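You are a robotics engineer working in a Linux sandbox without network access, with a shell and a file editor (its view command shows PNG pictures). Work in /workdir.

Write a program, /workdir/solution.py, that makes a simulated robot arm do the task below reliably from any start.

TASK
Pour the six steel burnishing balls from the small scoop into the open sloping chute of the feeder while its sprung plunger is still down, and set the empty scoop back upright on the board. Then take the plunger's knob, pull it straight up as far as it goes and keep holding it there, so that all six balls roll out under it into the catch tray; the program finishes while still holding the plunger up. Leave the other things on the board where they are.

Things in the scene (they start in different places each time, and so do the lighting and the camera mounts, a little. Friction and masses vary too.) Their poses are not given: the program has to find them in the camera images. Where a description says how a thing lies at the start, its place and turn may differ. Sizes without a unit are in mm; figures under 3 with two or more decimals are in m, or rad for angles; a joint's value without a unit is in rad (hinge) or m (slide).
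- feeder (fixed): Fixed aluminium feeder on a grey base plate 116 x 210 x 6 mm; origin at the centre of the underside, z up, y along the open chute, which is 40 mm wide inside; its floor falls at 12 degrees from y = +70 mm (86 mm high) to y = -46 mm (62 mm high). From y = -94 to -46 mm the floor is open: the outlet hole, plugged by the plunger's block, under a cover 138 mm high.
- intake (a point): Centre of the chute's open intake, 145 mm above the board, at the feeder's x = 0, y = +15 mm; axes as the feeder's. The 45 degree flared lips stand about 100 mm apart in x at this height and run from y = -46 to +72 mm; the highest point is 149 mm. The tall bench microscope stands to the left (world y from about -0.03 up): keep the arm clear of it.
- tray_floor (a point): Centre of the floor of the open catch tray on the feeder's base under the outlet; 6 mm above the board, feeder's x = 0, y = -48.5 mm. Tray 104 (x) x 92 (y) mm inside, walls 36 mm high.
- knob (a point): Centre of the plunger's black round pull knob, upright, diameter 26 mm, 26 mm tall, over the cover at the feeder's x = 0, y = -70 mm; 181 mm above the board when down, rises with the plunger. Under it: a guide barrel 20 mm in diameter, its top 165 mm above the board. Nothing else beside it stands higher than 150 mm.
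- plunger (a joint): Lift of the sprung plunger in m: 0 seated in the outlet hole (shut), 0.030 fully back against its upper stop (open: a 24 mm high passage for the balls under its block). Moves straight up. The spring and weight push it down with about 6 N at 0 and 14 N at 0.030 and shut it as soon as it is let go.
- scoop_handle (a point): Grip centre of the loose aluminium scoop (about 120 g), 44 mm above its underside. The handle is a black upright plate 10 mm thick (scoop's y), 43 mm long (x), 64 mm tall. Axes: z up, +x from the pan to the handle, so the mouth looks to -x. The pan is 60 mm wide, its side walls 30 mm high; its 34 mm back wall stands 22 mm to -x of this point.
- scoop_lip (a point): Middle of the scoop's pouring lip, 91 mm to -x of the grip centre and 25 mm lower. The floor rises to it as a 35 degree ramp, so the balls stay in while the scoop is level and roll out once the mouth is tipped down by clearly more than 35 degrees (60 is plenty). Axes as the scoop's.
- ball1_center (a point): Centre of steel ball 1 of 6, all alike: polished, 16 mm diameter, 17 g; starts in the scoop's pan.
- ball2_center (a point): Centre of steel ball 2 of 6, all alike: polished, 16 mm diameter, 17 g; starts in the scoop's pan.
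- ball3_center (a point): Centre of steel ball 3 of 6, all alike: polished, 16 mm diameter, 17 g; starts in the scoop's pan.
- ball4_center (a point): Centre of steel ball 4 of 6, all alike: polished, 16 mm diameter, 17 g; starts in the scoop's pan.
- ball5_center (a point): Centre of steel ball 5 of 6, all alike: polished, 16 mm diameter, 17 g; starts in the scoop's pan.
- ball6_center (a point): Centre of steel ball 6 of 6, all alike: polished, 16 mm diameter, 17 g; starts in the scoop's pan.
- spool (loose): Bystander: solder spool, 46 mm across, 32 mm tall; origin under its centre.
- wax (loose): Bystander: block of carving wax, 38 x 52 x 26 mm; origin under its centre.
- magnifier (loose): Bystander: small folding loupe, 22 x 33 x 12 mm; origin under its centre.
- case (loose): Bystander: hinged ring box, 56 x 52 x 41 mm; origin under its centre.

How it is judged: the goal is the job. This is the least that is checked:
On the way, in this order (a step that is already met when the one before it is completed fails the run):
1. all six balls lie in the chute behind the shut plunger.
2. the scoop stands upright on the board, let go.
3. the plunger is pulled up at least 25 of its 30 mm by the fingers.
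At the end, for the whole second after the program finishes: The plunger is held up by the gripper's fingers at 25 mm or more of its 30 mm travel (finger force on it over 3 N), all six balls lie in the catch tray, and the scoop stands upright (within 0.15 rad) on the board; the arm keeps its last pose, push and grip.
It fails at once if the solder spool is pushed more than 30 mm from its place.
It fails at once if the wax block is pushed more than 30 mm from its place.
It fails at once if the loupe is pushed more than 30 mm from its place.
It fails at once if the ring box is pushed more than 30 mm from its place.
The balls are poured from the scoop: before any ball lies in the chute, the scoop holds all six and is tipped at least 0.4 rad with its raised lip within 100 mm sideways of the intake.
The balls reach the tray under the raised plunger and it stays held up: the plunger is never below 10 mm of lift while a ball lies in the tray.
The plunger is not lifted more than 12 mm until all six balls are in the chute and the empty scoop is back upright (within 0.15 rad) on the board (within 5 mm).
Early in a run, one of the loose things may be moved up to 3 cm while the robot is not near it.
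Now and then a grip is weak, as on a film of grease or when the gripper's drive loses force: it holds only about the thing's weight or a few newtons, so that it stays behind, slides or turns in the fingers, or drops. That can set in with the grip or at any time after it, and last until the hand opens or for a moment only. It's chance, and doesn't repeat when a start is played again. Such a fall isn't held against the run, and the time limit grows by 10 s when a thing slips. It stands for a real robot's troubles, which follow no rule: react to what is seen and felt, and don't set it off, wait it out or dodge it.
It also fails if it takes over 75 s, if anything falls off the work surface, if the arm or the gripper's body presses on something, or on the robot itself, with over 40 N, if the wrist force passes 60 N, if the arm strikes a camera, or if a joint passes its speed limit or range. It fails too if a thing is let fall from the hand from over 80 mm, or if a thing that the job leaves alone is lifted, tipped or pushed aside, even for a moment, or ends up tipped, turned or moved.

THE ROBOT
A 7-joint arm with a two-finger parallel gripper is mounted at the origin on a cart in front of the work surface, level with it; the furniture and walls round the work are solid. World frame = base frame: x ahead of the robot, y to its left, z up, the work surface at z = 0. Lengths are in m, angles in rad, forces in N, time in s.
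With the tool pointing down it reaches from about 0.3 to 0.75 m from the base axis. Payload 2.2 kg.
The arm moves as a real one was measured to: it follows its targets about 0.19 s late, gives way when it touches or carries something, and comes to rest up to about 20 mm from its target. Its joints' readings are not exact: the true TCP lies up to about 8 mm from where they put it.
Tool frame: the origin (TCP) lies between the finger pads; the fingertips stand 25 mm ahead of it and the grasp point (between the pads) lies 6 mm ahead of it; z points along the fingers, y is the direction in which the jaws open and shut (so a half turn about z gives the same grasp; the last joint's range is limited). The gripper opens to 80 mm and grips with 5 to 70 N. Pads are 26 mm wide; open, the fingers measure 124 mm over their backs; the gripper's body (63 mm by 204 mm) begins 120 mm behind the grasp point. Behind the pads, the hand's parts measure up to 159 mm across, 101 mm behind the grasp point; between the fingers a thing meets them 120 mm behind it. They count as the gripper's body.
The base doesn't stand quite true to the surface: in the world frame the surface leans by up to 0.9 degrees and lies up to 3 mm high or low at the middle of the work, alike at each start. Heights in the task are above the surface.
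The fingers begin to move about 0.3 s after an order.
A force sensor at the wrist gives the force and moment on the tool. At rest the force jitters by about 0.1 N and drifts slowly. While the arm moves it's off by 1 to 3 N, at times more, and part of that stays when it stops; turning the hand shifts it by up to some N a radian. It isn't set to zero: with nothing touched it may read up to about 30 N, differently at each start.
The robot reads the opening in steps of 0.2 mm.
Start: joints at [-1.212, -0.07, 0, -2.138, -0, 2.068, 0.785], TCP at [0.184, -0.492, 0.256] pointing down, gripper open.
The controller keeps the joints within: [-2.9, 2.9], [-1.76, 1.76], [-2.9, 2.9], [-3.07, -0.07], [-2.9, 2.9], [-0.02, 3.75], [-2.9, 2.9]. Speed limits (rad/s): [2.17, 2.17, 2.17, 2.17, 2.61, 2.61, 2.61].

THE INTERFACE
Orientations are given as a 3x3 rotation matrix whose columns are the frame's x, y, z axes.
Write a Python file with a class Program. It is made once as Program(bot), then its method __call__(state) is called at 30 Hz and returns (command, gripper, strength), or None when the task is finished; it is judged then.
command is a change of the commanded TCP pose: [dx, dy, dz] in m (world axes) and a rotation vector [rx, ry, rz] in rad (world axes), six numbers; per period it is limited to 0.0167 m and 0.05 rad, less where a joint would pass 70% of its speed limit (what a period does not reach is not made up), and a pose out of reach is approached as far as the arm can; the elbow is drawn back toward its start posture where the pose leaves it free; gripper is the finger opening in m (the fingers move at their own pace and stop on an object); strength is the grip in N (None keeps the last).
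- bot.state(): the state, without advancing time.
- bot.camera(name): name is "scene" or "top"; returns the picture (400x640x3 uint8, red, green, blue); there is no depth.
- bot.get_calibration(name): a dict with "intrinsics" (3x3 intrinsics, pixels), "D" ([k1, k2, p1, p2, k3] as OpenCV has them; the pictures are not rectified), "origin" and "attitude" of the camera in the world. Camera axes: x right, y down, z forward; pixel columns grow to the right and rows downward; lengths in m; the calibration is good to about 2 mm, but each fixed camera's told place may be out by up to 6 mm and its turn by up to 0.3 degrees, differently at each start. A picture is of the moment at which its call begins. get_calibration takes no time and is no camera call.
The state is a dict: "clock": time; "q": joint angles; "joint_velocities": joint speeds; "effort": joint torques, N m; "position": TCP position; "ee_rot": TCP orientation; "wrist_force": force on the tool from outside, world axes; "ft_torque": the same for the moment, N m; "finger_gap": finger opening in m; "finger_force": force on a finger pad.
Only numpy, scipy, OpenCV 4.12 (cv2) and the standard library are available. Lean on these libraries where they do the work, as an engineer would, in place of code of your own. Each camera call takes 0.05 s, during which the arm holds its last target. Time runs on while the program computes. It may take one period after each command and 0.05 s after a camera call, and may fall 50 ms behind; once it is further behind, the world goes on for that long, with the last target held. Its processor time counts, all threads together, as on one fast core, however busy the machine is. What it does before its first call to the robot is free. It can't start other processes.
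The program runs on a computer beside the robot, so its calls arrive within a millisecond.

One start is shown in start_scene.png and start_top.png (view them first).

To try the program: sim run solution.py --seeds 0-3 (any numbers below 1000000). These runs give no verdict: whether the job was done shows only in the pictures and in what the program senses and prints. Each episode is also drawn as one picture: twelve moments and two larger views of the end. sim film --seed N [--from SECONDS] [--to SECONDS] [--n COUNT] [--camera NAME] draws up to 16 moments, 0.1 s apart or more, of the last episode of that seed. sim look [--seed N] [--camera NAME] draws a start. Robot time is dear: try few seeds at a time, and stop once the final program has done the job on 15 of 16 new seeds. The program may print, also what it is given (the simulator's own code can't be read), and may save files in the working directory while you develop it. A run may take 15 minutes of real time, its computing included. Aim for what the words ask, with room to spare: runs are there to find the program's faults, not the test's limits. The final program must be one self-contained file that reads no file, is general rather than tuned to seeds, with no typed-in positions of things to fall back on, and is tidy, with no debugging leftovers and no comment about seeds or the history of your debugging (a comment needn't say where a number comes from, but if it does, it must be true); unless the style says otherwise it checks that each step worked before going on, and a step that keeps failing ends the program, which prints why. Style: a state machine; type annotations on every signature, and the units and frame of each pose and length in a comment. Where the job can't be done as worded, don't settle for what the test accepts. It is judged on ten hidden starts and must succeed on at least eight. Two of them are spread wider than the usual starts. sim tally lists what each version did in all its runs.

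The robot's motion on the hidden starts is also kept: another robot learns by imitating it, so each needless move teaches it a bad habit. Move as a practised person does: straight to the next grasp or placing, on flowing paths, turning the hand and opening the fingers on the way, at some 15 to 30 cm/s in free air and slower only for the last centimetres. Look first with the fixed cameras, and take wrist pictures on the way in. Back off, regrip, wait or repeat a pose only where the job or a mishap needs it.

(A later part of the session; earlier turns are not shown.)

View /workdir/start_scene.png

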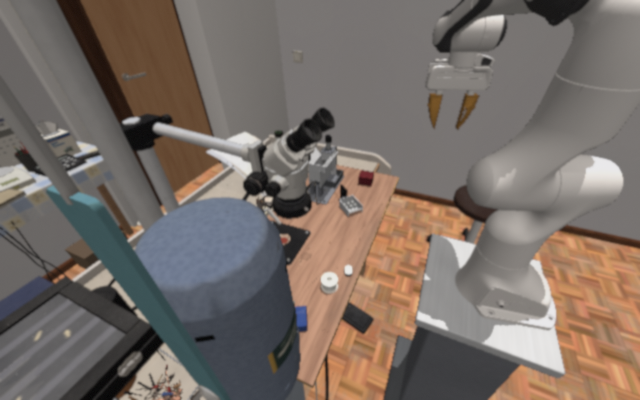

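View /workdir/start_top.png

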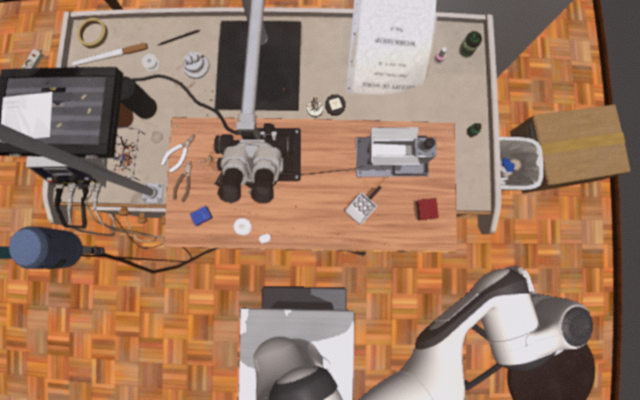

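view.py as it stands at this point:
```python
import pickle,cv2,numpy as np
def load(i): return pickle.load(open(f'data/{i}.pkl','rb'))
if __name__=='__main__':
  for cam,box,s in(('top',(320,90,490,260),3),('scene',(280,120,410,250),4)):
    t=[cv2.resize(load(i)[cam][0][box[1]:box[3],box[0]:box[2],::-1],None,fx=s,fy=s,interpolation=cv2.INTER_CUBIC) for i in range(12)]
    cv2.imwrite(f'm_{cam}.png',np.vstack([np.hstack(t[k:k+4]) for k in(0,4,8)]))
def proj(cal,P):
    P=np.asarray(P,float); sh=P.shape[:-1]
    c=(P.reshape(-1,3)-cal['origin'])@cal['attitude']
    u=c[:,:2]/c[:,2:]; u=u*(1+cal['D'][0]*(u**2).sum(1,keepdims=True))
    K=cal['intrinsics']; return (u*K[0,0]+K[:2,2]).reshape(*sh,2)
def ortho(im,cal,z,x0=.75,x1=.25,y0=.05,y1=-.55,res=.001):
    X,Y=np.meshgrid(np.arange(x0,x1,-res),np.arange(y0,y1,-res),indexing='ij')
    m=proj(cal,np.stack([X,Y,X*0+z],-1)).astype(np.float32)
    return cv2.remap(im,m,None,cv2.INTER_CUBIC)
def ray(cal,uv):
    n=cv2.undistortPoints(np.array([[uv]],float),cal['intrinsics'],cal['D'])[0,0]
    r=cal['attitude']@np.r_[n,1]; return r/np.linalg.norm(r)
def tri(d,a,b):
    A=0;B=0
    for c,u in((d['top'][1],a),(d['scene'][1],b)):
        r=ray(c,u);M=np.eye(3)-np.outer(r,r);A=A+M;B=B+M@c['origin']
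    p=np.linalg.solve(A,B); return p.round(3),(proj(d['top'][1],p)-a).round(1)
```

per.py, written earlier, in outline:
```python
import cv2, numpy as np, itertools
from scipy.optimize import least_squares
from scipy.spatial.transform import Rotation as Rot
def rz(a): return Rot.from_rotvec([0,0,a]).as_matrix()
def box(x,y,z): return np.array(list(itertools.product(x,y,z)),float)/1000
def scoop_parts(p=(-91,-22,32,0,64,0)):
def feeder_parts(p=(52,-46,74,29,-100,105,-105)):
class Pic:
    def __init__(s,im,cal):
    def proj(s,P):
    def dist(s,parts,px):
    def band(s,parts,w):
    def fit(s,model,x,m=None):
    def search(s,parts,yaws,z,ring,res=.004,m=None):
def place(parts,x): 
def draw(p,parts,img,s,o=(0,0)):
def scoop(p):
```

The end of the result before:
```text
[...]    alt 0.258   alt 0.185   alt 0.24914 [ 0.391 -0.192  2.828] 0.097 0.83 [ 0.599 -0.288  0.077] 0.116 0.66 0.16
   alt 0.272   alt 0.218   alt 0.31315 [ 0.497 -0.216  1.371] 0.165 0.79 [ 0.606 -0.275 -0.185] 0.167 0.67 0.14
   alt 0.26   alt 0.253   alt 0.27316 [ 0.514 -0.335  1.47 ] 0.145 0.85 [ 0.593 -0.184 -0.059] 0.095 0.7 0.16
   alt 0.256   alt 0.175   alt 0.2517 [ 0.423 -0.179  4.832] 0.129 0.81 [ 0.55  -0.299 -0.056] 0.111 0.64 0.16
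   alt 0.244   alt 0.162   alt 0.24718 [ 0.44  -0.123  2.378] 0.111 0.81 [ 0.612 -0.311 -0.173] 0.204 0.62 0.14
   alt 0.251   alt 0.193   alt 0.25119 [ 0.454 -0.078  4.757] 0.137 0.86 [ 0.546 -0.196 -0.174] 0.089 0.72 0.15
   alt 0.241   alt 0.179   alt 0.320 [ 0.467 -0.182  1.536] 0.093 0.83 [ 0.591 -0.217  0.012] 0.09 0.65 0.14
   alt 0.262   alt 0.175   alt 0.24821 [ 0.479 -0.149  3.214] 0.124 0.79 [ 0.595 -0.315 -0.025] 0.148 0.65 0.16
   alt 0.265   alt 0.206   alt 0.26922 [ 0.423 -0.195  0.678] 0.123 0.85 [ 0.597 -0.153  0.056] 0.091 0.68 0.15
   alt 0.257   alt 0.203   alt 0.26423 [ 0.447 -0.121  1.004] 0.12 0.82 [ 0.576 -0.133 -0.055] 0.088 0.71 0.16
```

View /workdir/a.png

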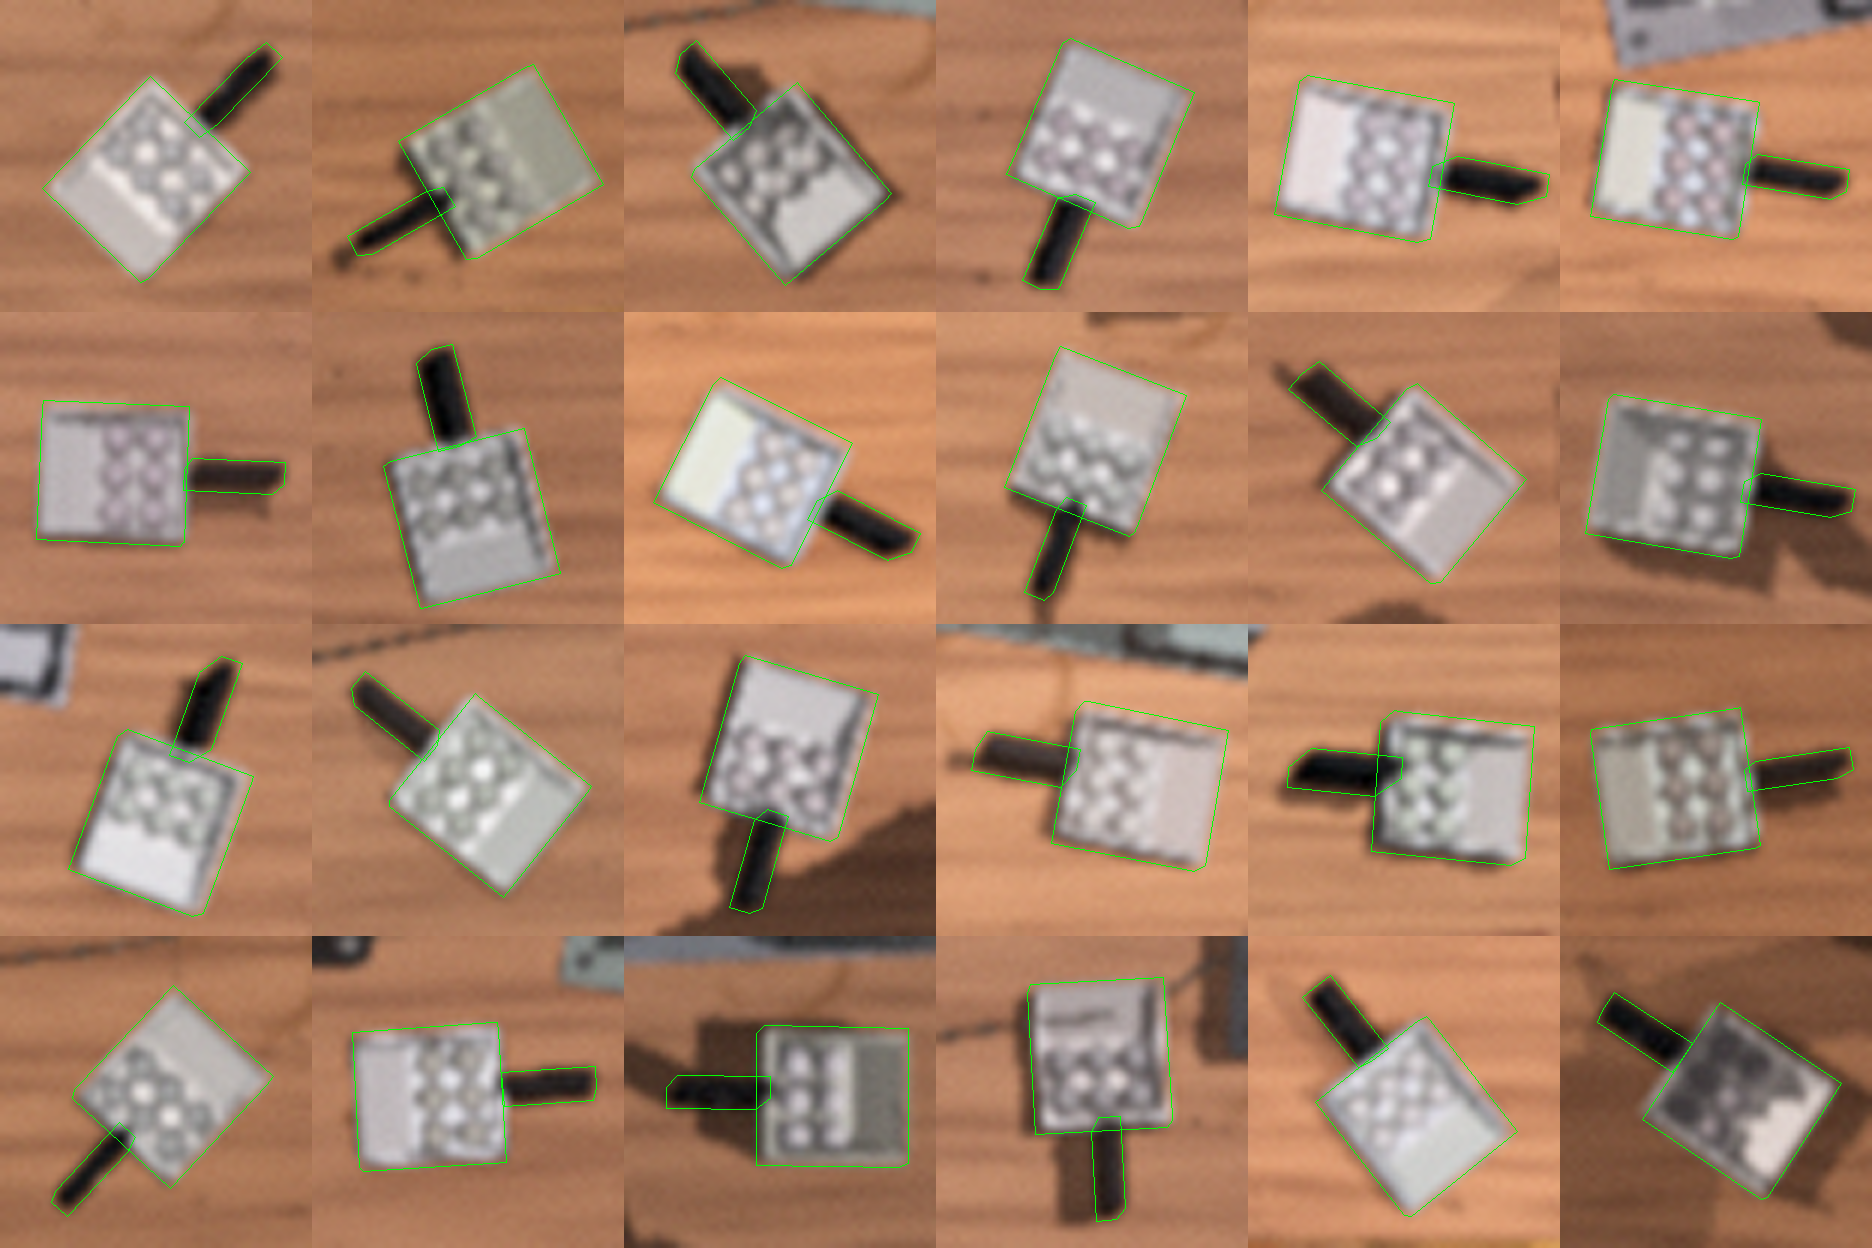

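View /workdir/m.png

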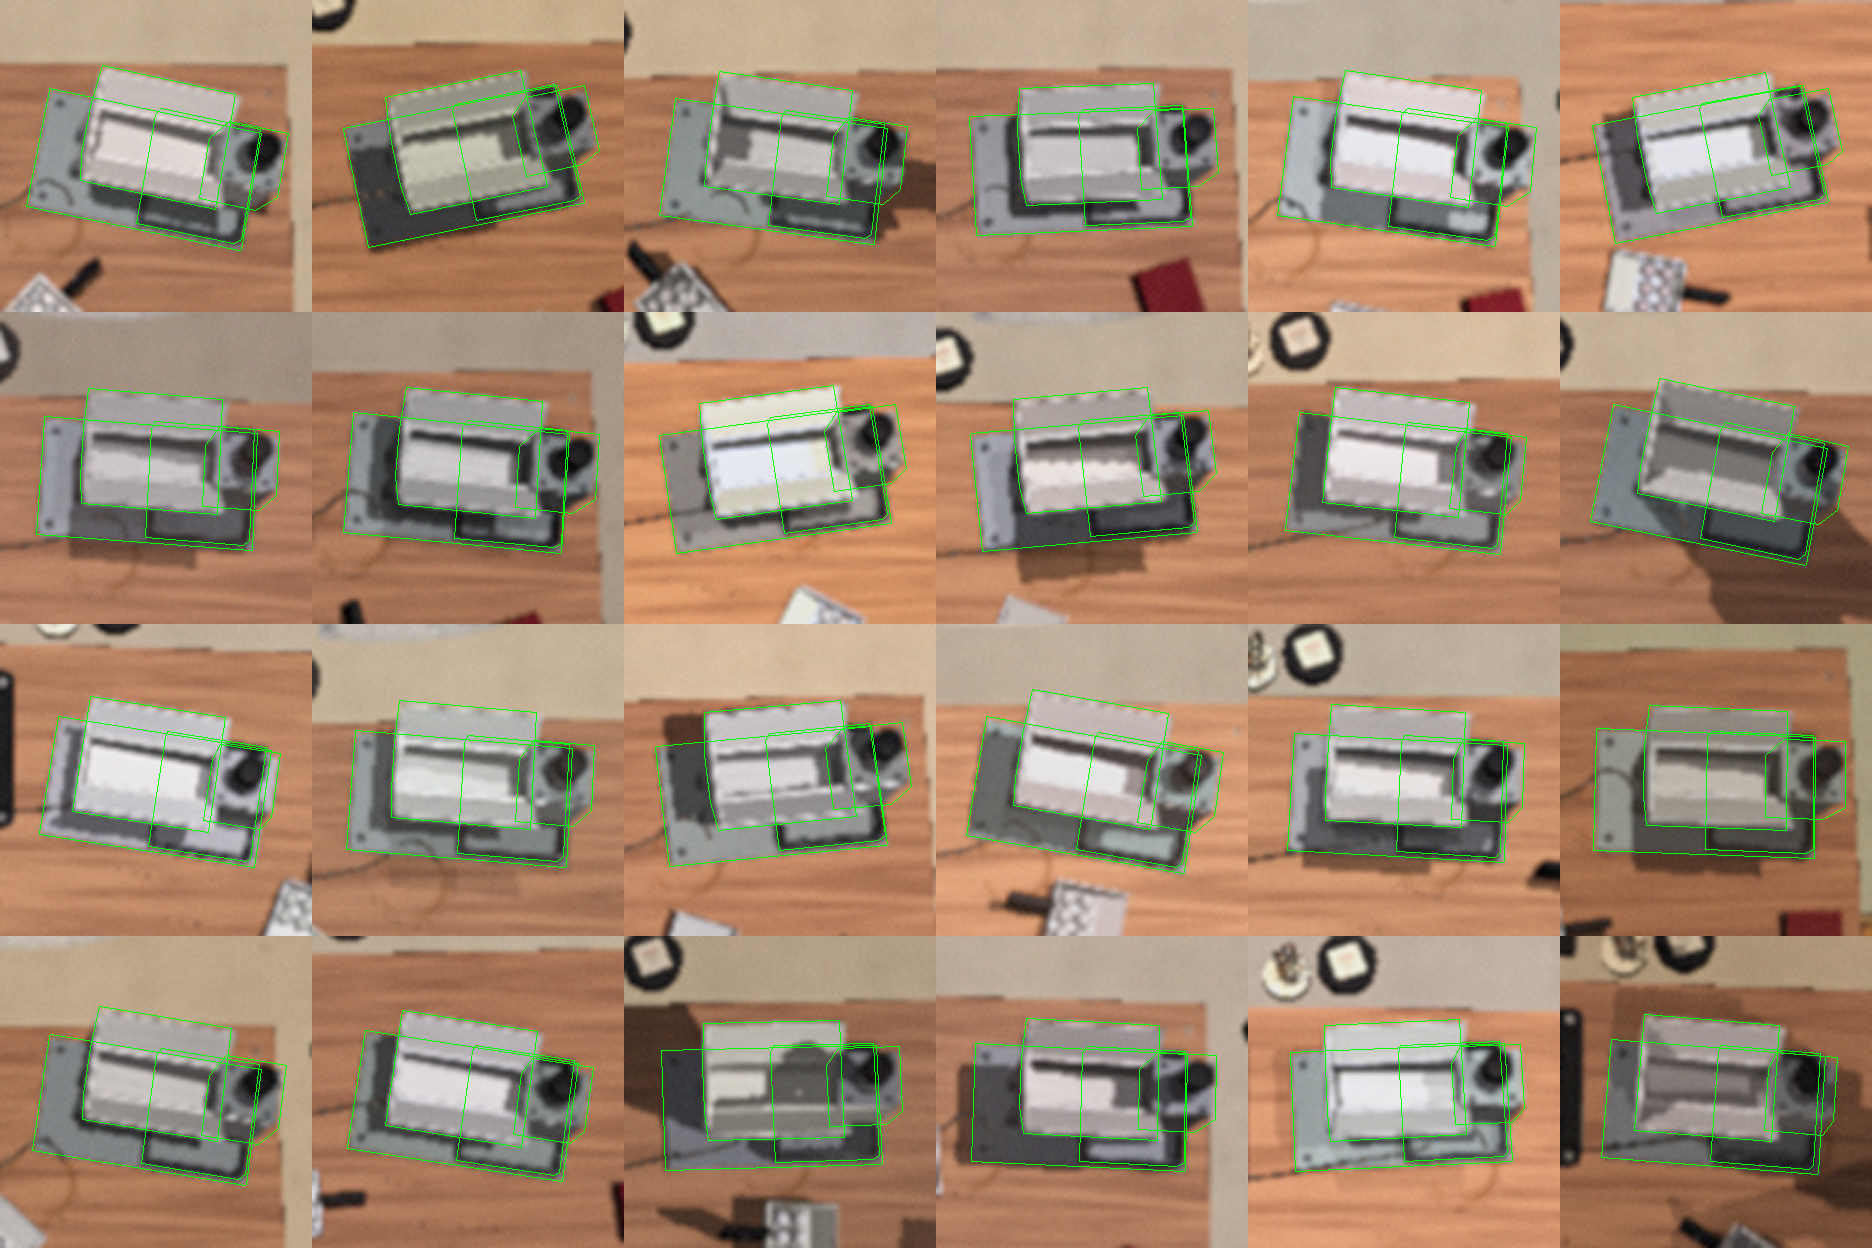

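```bash
cd /workdir; cat > kin.py <<'E'
import numpy as np
DH=[(0,.333,0),(0,0,-1),(0,.316,1),(.0825,0,1),(-.0825,.384,-1),(0,0,1),(.088,0,1)]
def fk(q):
    T=np.eye(4);o=[]
    for (a,d,s),t in zip(DH,q):
        ca=1-abs(s);c,n=np.cos(t),np.sin(t)
        T=T@np.array([[c,-n,0,a],[n*ca,c*ca,-s,-s*d],[n*s,c*s,ca,ca*d],[0,0,0,1]]);o.append(T)
    return o
if __name__=='__main__':
    from view import load
    for i in(0,1):
        s=load(i)['st'];T=fk(s['q'])[-1];print(T[:3,:3].T@(s['position']-T[:3,3]),T[:3,:3].T@s['ee_rot'])
E
python3 kin.py
cat > ex.py <<'E'
import numpy as np,pickle
from scipy.spatial.transform import Rotation as Rot
E
sed -n '1,/^if __name__/p' per.py | sed '$d' >> ex.py
cat >> ex.py <<'E'
class Program:
    def __init__(s,bot):
        s.bot=bot;s.g=s.run();s.log=[];s.pics=[];s.grip=.08;s.n=0
    def __call__(s,st):
        s.st=st
        try: c=next(s.g)
        except StopIteration:
            pickle.dump((s.log,s.pics),open('ex.pkl','wb'));return None
        s.log.append((st,s.p.copy(),s.R.copy(),s.grip));return c,s.grip,50
    def snap(s):
        s.pics.append({n:(s.bot.state(),s.bot.camera(n),s.bot.get_calibration(n)) for n in('top','scene')})
    def move(s,p,R,T,w=.8):
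        p0,R0=s.p,s.R;rv=Rot.from_matrix(R@R0.T).as_rotvec();N=int(T*30)
        for k in range(1,N+1):
            u=k/N;u=u*u*(3-2*u);pn=p0+(p-p0)*u;Rn=Rot.from_rotvec(rv*u).as_matrix()@R0
            c=np.r_[pn-s.p,Rot.from_matrix(Rn@s.R.T).as_rotvec()];s.p,s.R=pn,Rn;yield c
        for k in range(int(w*30)): yield np.zeros(6)
        s.snap();print((s.st['position']-p).round(4),Rot.from_matrix(s.st['ee_rot']@R.T).as_rotvec().round(3),s.st['q'].round(2),s.st['wrist_force'].round(1),s.st['ft_torque'].round(2),s.st['finger_gap'],s.st['finger_force'])
    def run(s):
        s.p=s.st['position'].copy();s.R=s.st['ee_rot'].copy();s.snap()
        P=Pic(*s.pics[0]['top'][1:]);x=scoop(P)[0];print(x)
        D=np.diag([1.,-1,-1]);R=min((rz(x[2]+k*np.pi)@D for k in(0,1)),key=lambda R:Rot.from_matrix(R@D).magnitude())
        h=np.r_[x[:2],0]+rz(x[2])[:,0]*.003
        s.grip=.05
        yield from s.move(h+[0,0,.16],R,2.2)
        yield from s.move(h+[0,0,.10],R,.7)
        yield from s.move(h+[0,0,.055],R,.8)
        s.grip=0
        yield from s.move(h+[0,0,.055],R,.5)
        yield from s.move(h+[0,0,.2],R,1.2)
        yield from s.move(h+[0,0,.2],rz(-1.)@R,1.5)
E
sim run ex.py --seeds 7; python3 -c "
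import pickle,cv2,numpy as np
l,P=pickle.load(open('ex.pkl','rb'))
a=[cv2.resize(p['top'][1][110:290,300:480,::-1],None,fx=3,fy=3,interpolation=cv2.INTER_CUBIC) for p in P[1:]]
b=[cv2.resize(p['scene'][1][100:235,280:415,::-1],None,fx=4,fy=4,interpolation=cv2.INTER_CUBIC) for p in P[1:]]
cv2.imwrite('a.png',np.vstack([np.hstack(a[:3]),np.hstack(b[:3]),np.hstack(a[3:]),np.hstack(b[3:])]))"
```

View /workdir/a.png

```text
[-4.88695738e-16 -3.45686785e-16  2.87300000e-01] [[ 7.07388269e-01  7.06825181e-01 -1.12485384e-15]
 [-7.06825181e-01  7.07388269e-01 -1.17579459e-15]
 [-3.43360373e-17  1.67195897e-15  1.00000000e+00]]
[-4.83067709e-16 -3.78645987e-16  2.87300000e-01] [[ 7.07388269e-01  7.06825181e-01 -1.18549135e-15]
 [-7.06825181e-01  7.07388269e-01 -1.17060443e-15]
 [ 7.90013775e-17  1.64681005e-15  1.00000000e+00]]
seed 7: ran (13.82 s, 0.12 s of it while the program computed)
  peaks (forces smoothed over 0.04 s; joint_speed as a share of its limit): {'wrist_N': 3.29, 'joint_speed': 0.38}
  printed:
       alt 0.274   alt 0.216   alt 0.275[ 0.45286791 -0.20557042  0.22773524]
    [-0.0063  0.0047  0.0002] [ 0.012  0.008 -0.017] [-0.63 -0.04  0.21 -2.36  0.02  2.31  0.14] [  2.3 -12.3   1.3] [-0.36 -0.02 -0.12] 0.050055 0.0
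    [-0.0019  0.0022 -0.0016] [ 0.017  0.012 -0.002] [-0.55  0.1   0.12 -2.38 -0.    2.46  0.14] [  1.7 -12.3   1.6] [-0.37 -0.02 -0.12] 0.050055 0.0
    [-0.0022  0.002  -0.0003] [ 0.016  0.011 -0.   ] [-0.5   0.2   0.07 -2.4  -0.01  2.57  0.14] [  1.9 -12.4   1.7] [-0.36 -0.03 -0.12] 0.050055 0.0
    [-0.0019  0.0009 -0.0002] [0.011 0.011 0.001] [-0.47  0.2   0.05 -2.4  -0.01  2.58  0.14] [  1.5 -11.9   4.2] [-0.37  0.18 -0.15] 0.007881 49.830327183008194
    [ 0.0012 -0.003  -0.0083] [-0.011 -0.006  0.002] [-0.46 -0.07  0.03 -2.32 -0.01  2.26  0.14] [  1.8 -12.1  -0.8] [-0.28 -0.06 -0.12] 0.007881 49.88368481397629
    [ 0.0008 -0.0036 -0.0083] [-0.011 -0.006  0.023] [-0.45 -0.07  0.03 -2.32 -0.01  2.26  1.11] [  3.5 -12.4  -0.8] [-0.34 -0.13 -0.17] 0.007881 49.88378092646599
seed 7 drawn, picture: /workdir/pics/film_27_7.png
1 run
```

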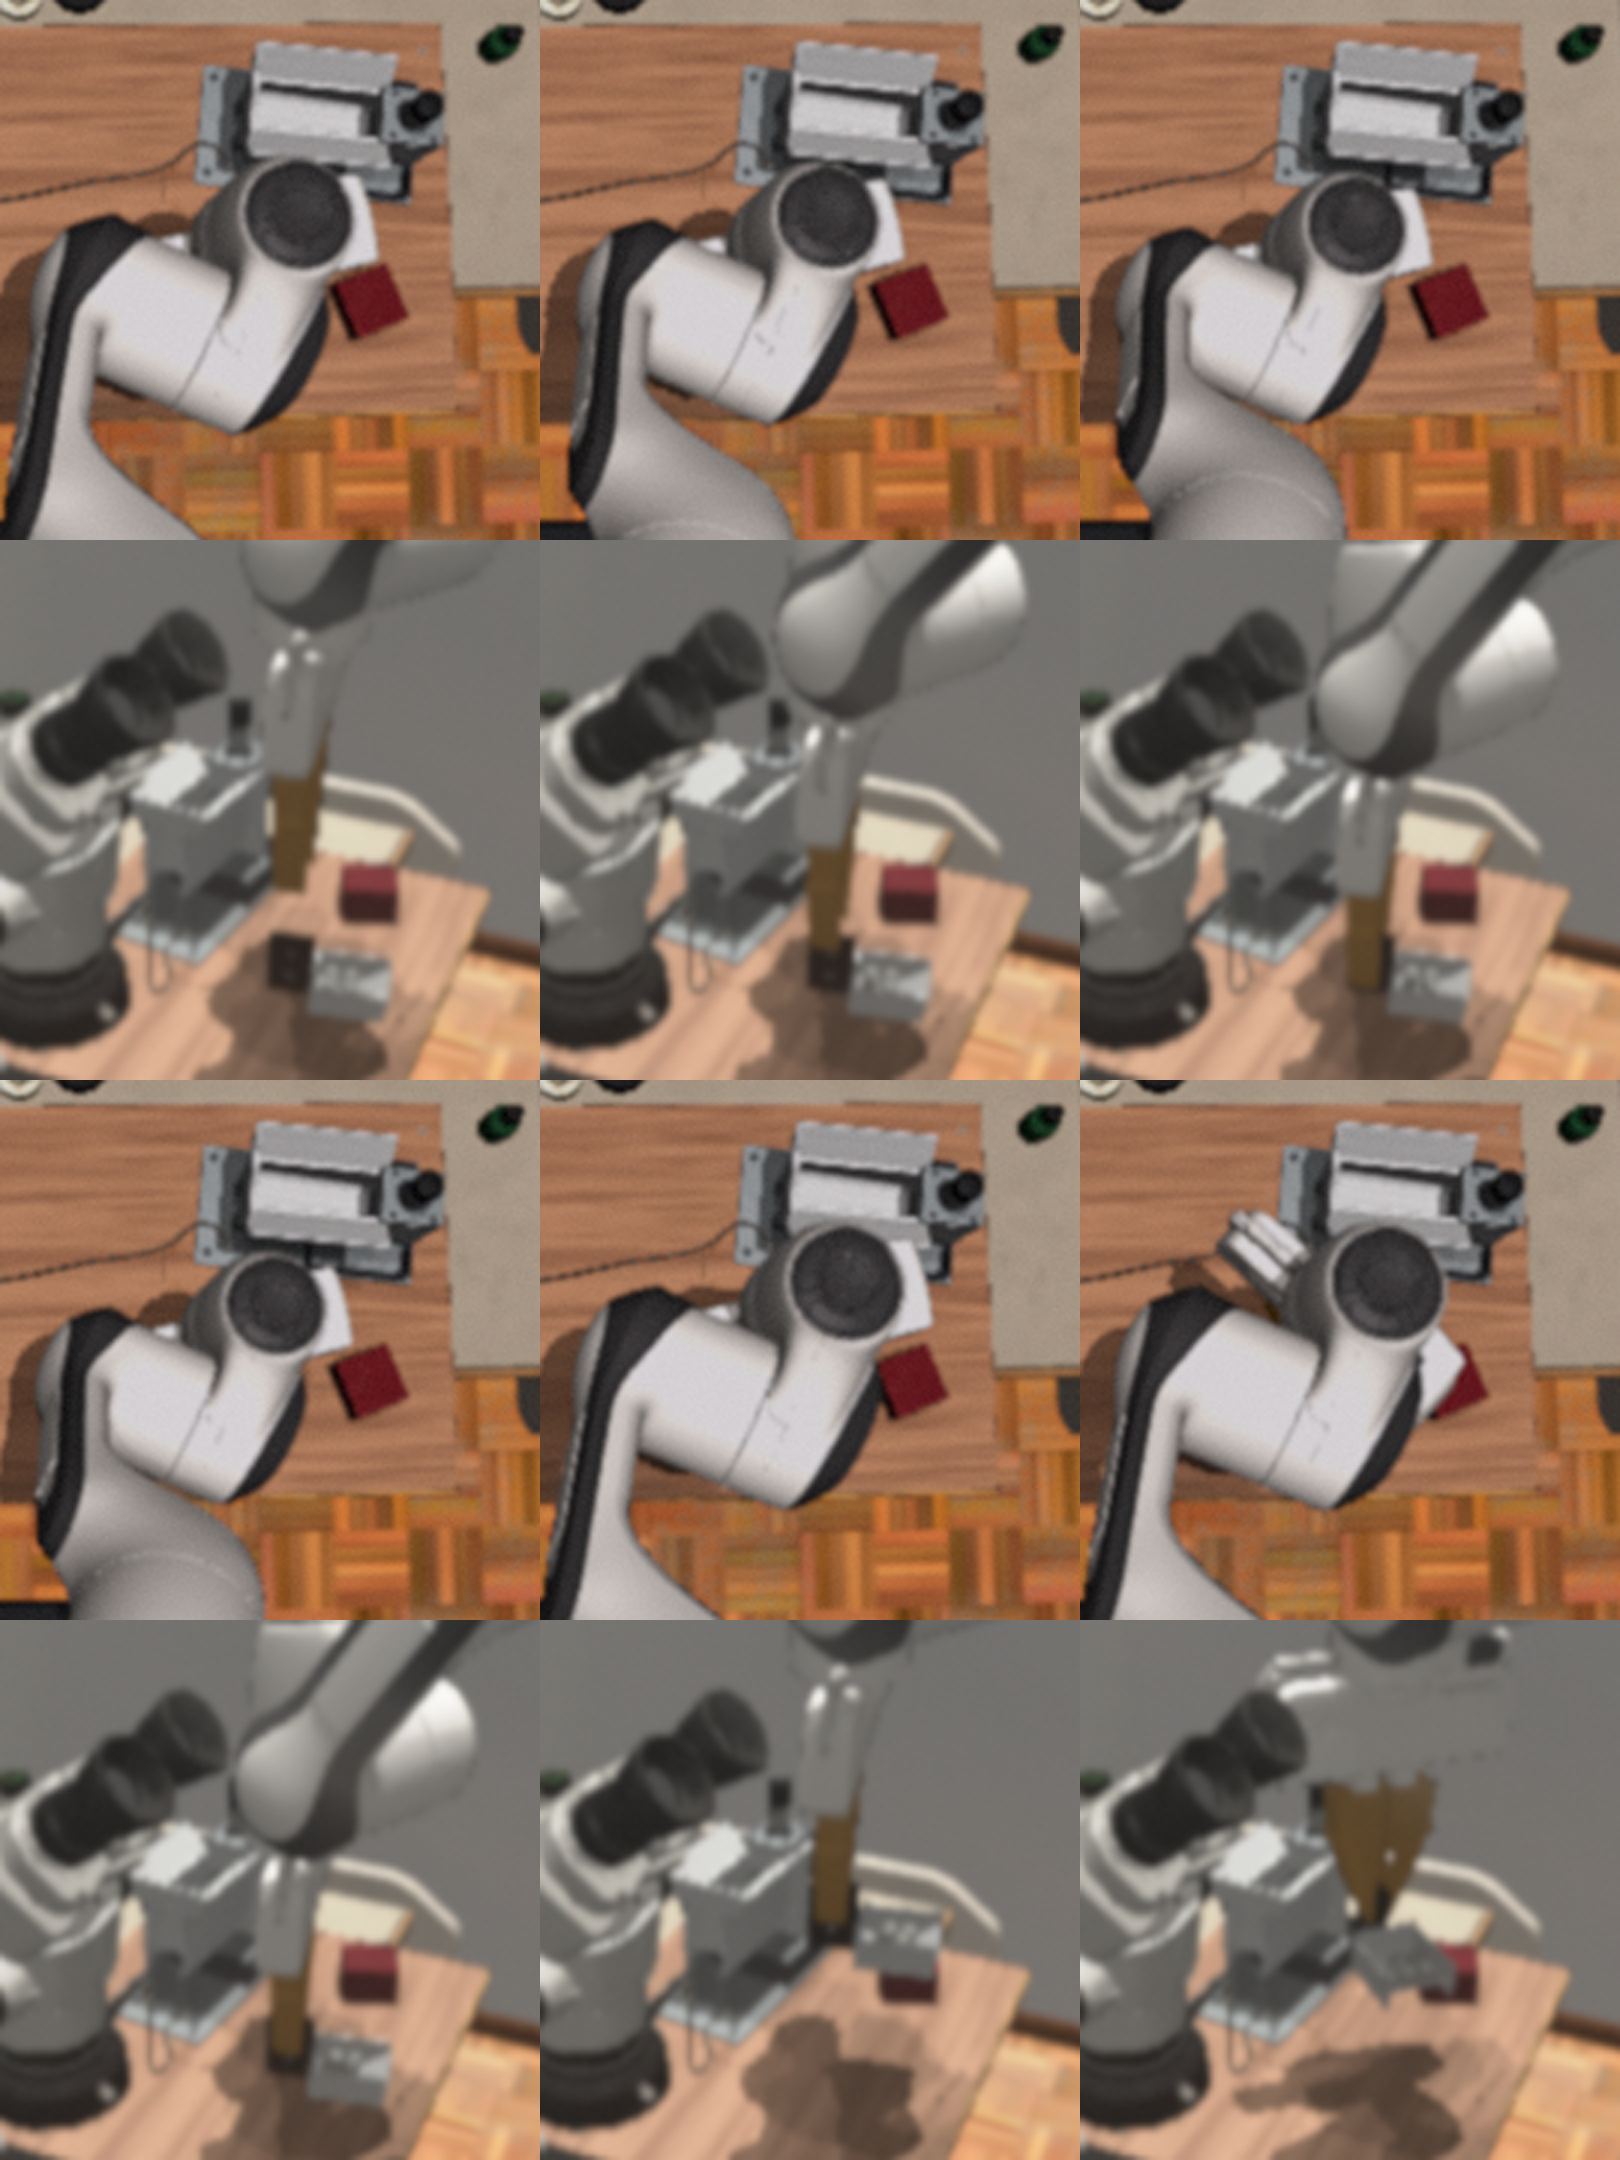

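```bash
cd /workdir; python3 -c "import matplotlib" ; cat > plot.py <<'E'
import cv2,numpy as np
def plot(t,rows,fn='m.png',W=1800,H=200,marks=()):
    out=[]
    for name,Y in rows:
        Y=np.asarray(Y,float).reshape(len(t),-1);im=np.full((H,W,3),255,np.uint8);lo,hi=Y.min(),Y.max()+1e-9
        X=((t-t[0])/(t[-1]-t[0])*(W-1))
        for s in range(int(t[0])+1,int(t[-1])+1):
            x=int((s-t[0])/(t[-1]-t[0])*(W-1));cv2.line(im,(x,0),(x,H),(220,220,220));cv2.putText(im,str(s),(x,H-4),0,.4,(0,0,0))
        y0=int((hi)/(hi-lo)*(H-10)+5);cv2.line(im,(0,y0),(W,y0),(180,180,180))
        for k,c in zip(range(Y.shape[1]),[(0,0,255),(0,160,0),(255,0,0),(0,0,0),(255,0,255),(0,170,255),(200,200,0)]):
            cv2.polylines(im,[np.c_[X,(hi-Y[:,k])/(hi-lo)*(H-10)+5].astype(np.int32)],False,c,1,cv2.LINE_AA)
        cv2.putText(im,f'{name} [{lo:.4f},{hi:.4f}]',(5,15),0,.55,(0,0,0));im[-1]=0;out.append(im)
    cv2.imwrite(fn,np.vstack(out))
E
python3 -c "
import pickle;from plot import *
from scipy.spatial.transform import Rotation as Rot
l,P=pickle.load(open('ex.pkl','rb'))
g=lambda k:np.array([a[0][k] for a in l]);t=g('clock');c=np.array([a[1] for a in l]);p=g('position')
F=g('wrist_force');M=g('ft_torque');R=g('ee_rot')
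cd=np.c_[[np.interp(t-.19,t,c[:,k]) for k in range(3)]].T
plot(t,[('cmd',c-c[0]),('err vs delayed',p-cd),('F',F-F[0]),('M',M-M[0]),('Ft',np.einsum('nij,ni->nj',R,F-F[0])),('Mt',np.einsum('nij,ni->nj',R,M-M[0])),('gap',g('finger_gap')),('ff',g('finger_force'))])
from per import *
T=[]
from view import load
for i in (2,3,7,9,13,21,22,14):
  d=load(i);x=scoop(Pic(*d['top']))[0];p=Pic(*d['scene']);S=scoop_parts();x2,r=p.fit(lambda x:place(S,x),x);print(x2-x,r)
  parts=place(S,x2);u=p.proj(np.vstack(parts));c=((u.min(0)+u.max(0))/2).astype(int)-22
  im=cv2.resize(p.im[c[1]:c[1]+44,c[0]:c[0]+44,::-1],None,fx=10,fy=10,interpolation=cv2.INTER_CUBIC);draw(p,parts,im,10,c);T.append(im)
cv2.imwrite('a.png',np.vstack([np.hstack(T[:4]),np.hstack(T[4:])]))
"
```

View /workdir/m.png

View /workdir/a.png

```text
   alt 0.267   alt 0.209   alt 0.274[ 0.00088039  0.00199431 -0.21162236] 0.284189441181465
   alt 0.272   alt 0.2   alt 0.263[ 0.00683796  0.0160621  -0.27130983] 0.23677339564140035
   alt 0.274   alt 0.216   alt 0.275[-0.00591888 -0.00185398 -0.01210425] 0.2971794082387891
   alt 0.26   alt 0.163   alt 0.255[-0.00767219  0.01276423 -0.25635278] 0.2517504903568687
   alt 0.267   alt 0.193   alt 0.272[-0.01457118  0.004416    0.24052705] 0.2330559078339605
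   alt 0.262   alt 0.175   alt 0.248[ 0.00106394 -0.00170184 -0.38683907] 0.2891770827383517
   alt 0.265   alt 0.206   alt 0.269[-0.06496799  0.03029342  1.17694391] 0.2152605286770961
   alt 0.258   alt 0.185   alt 0.249[ 0.04359373  0.03959844 -1.0183379 ] 0.23341827087109457
Traceback (most recent call last):
  File "<string>", line 1, in <module>
    import matplotlib
ModuleNotFoundError: No module named 'matplotlib'
```

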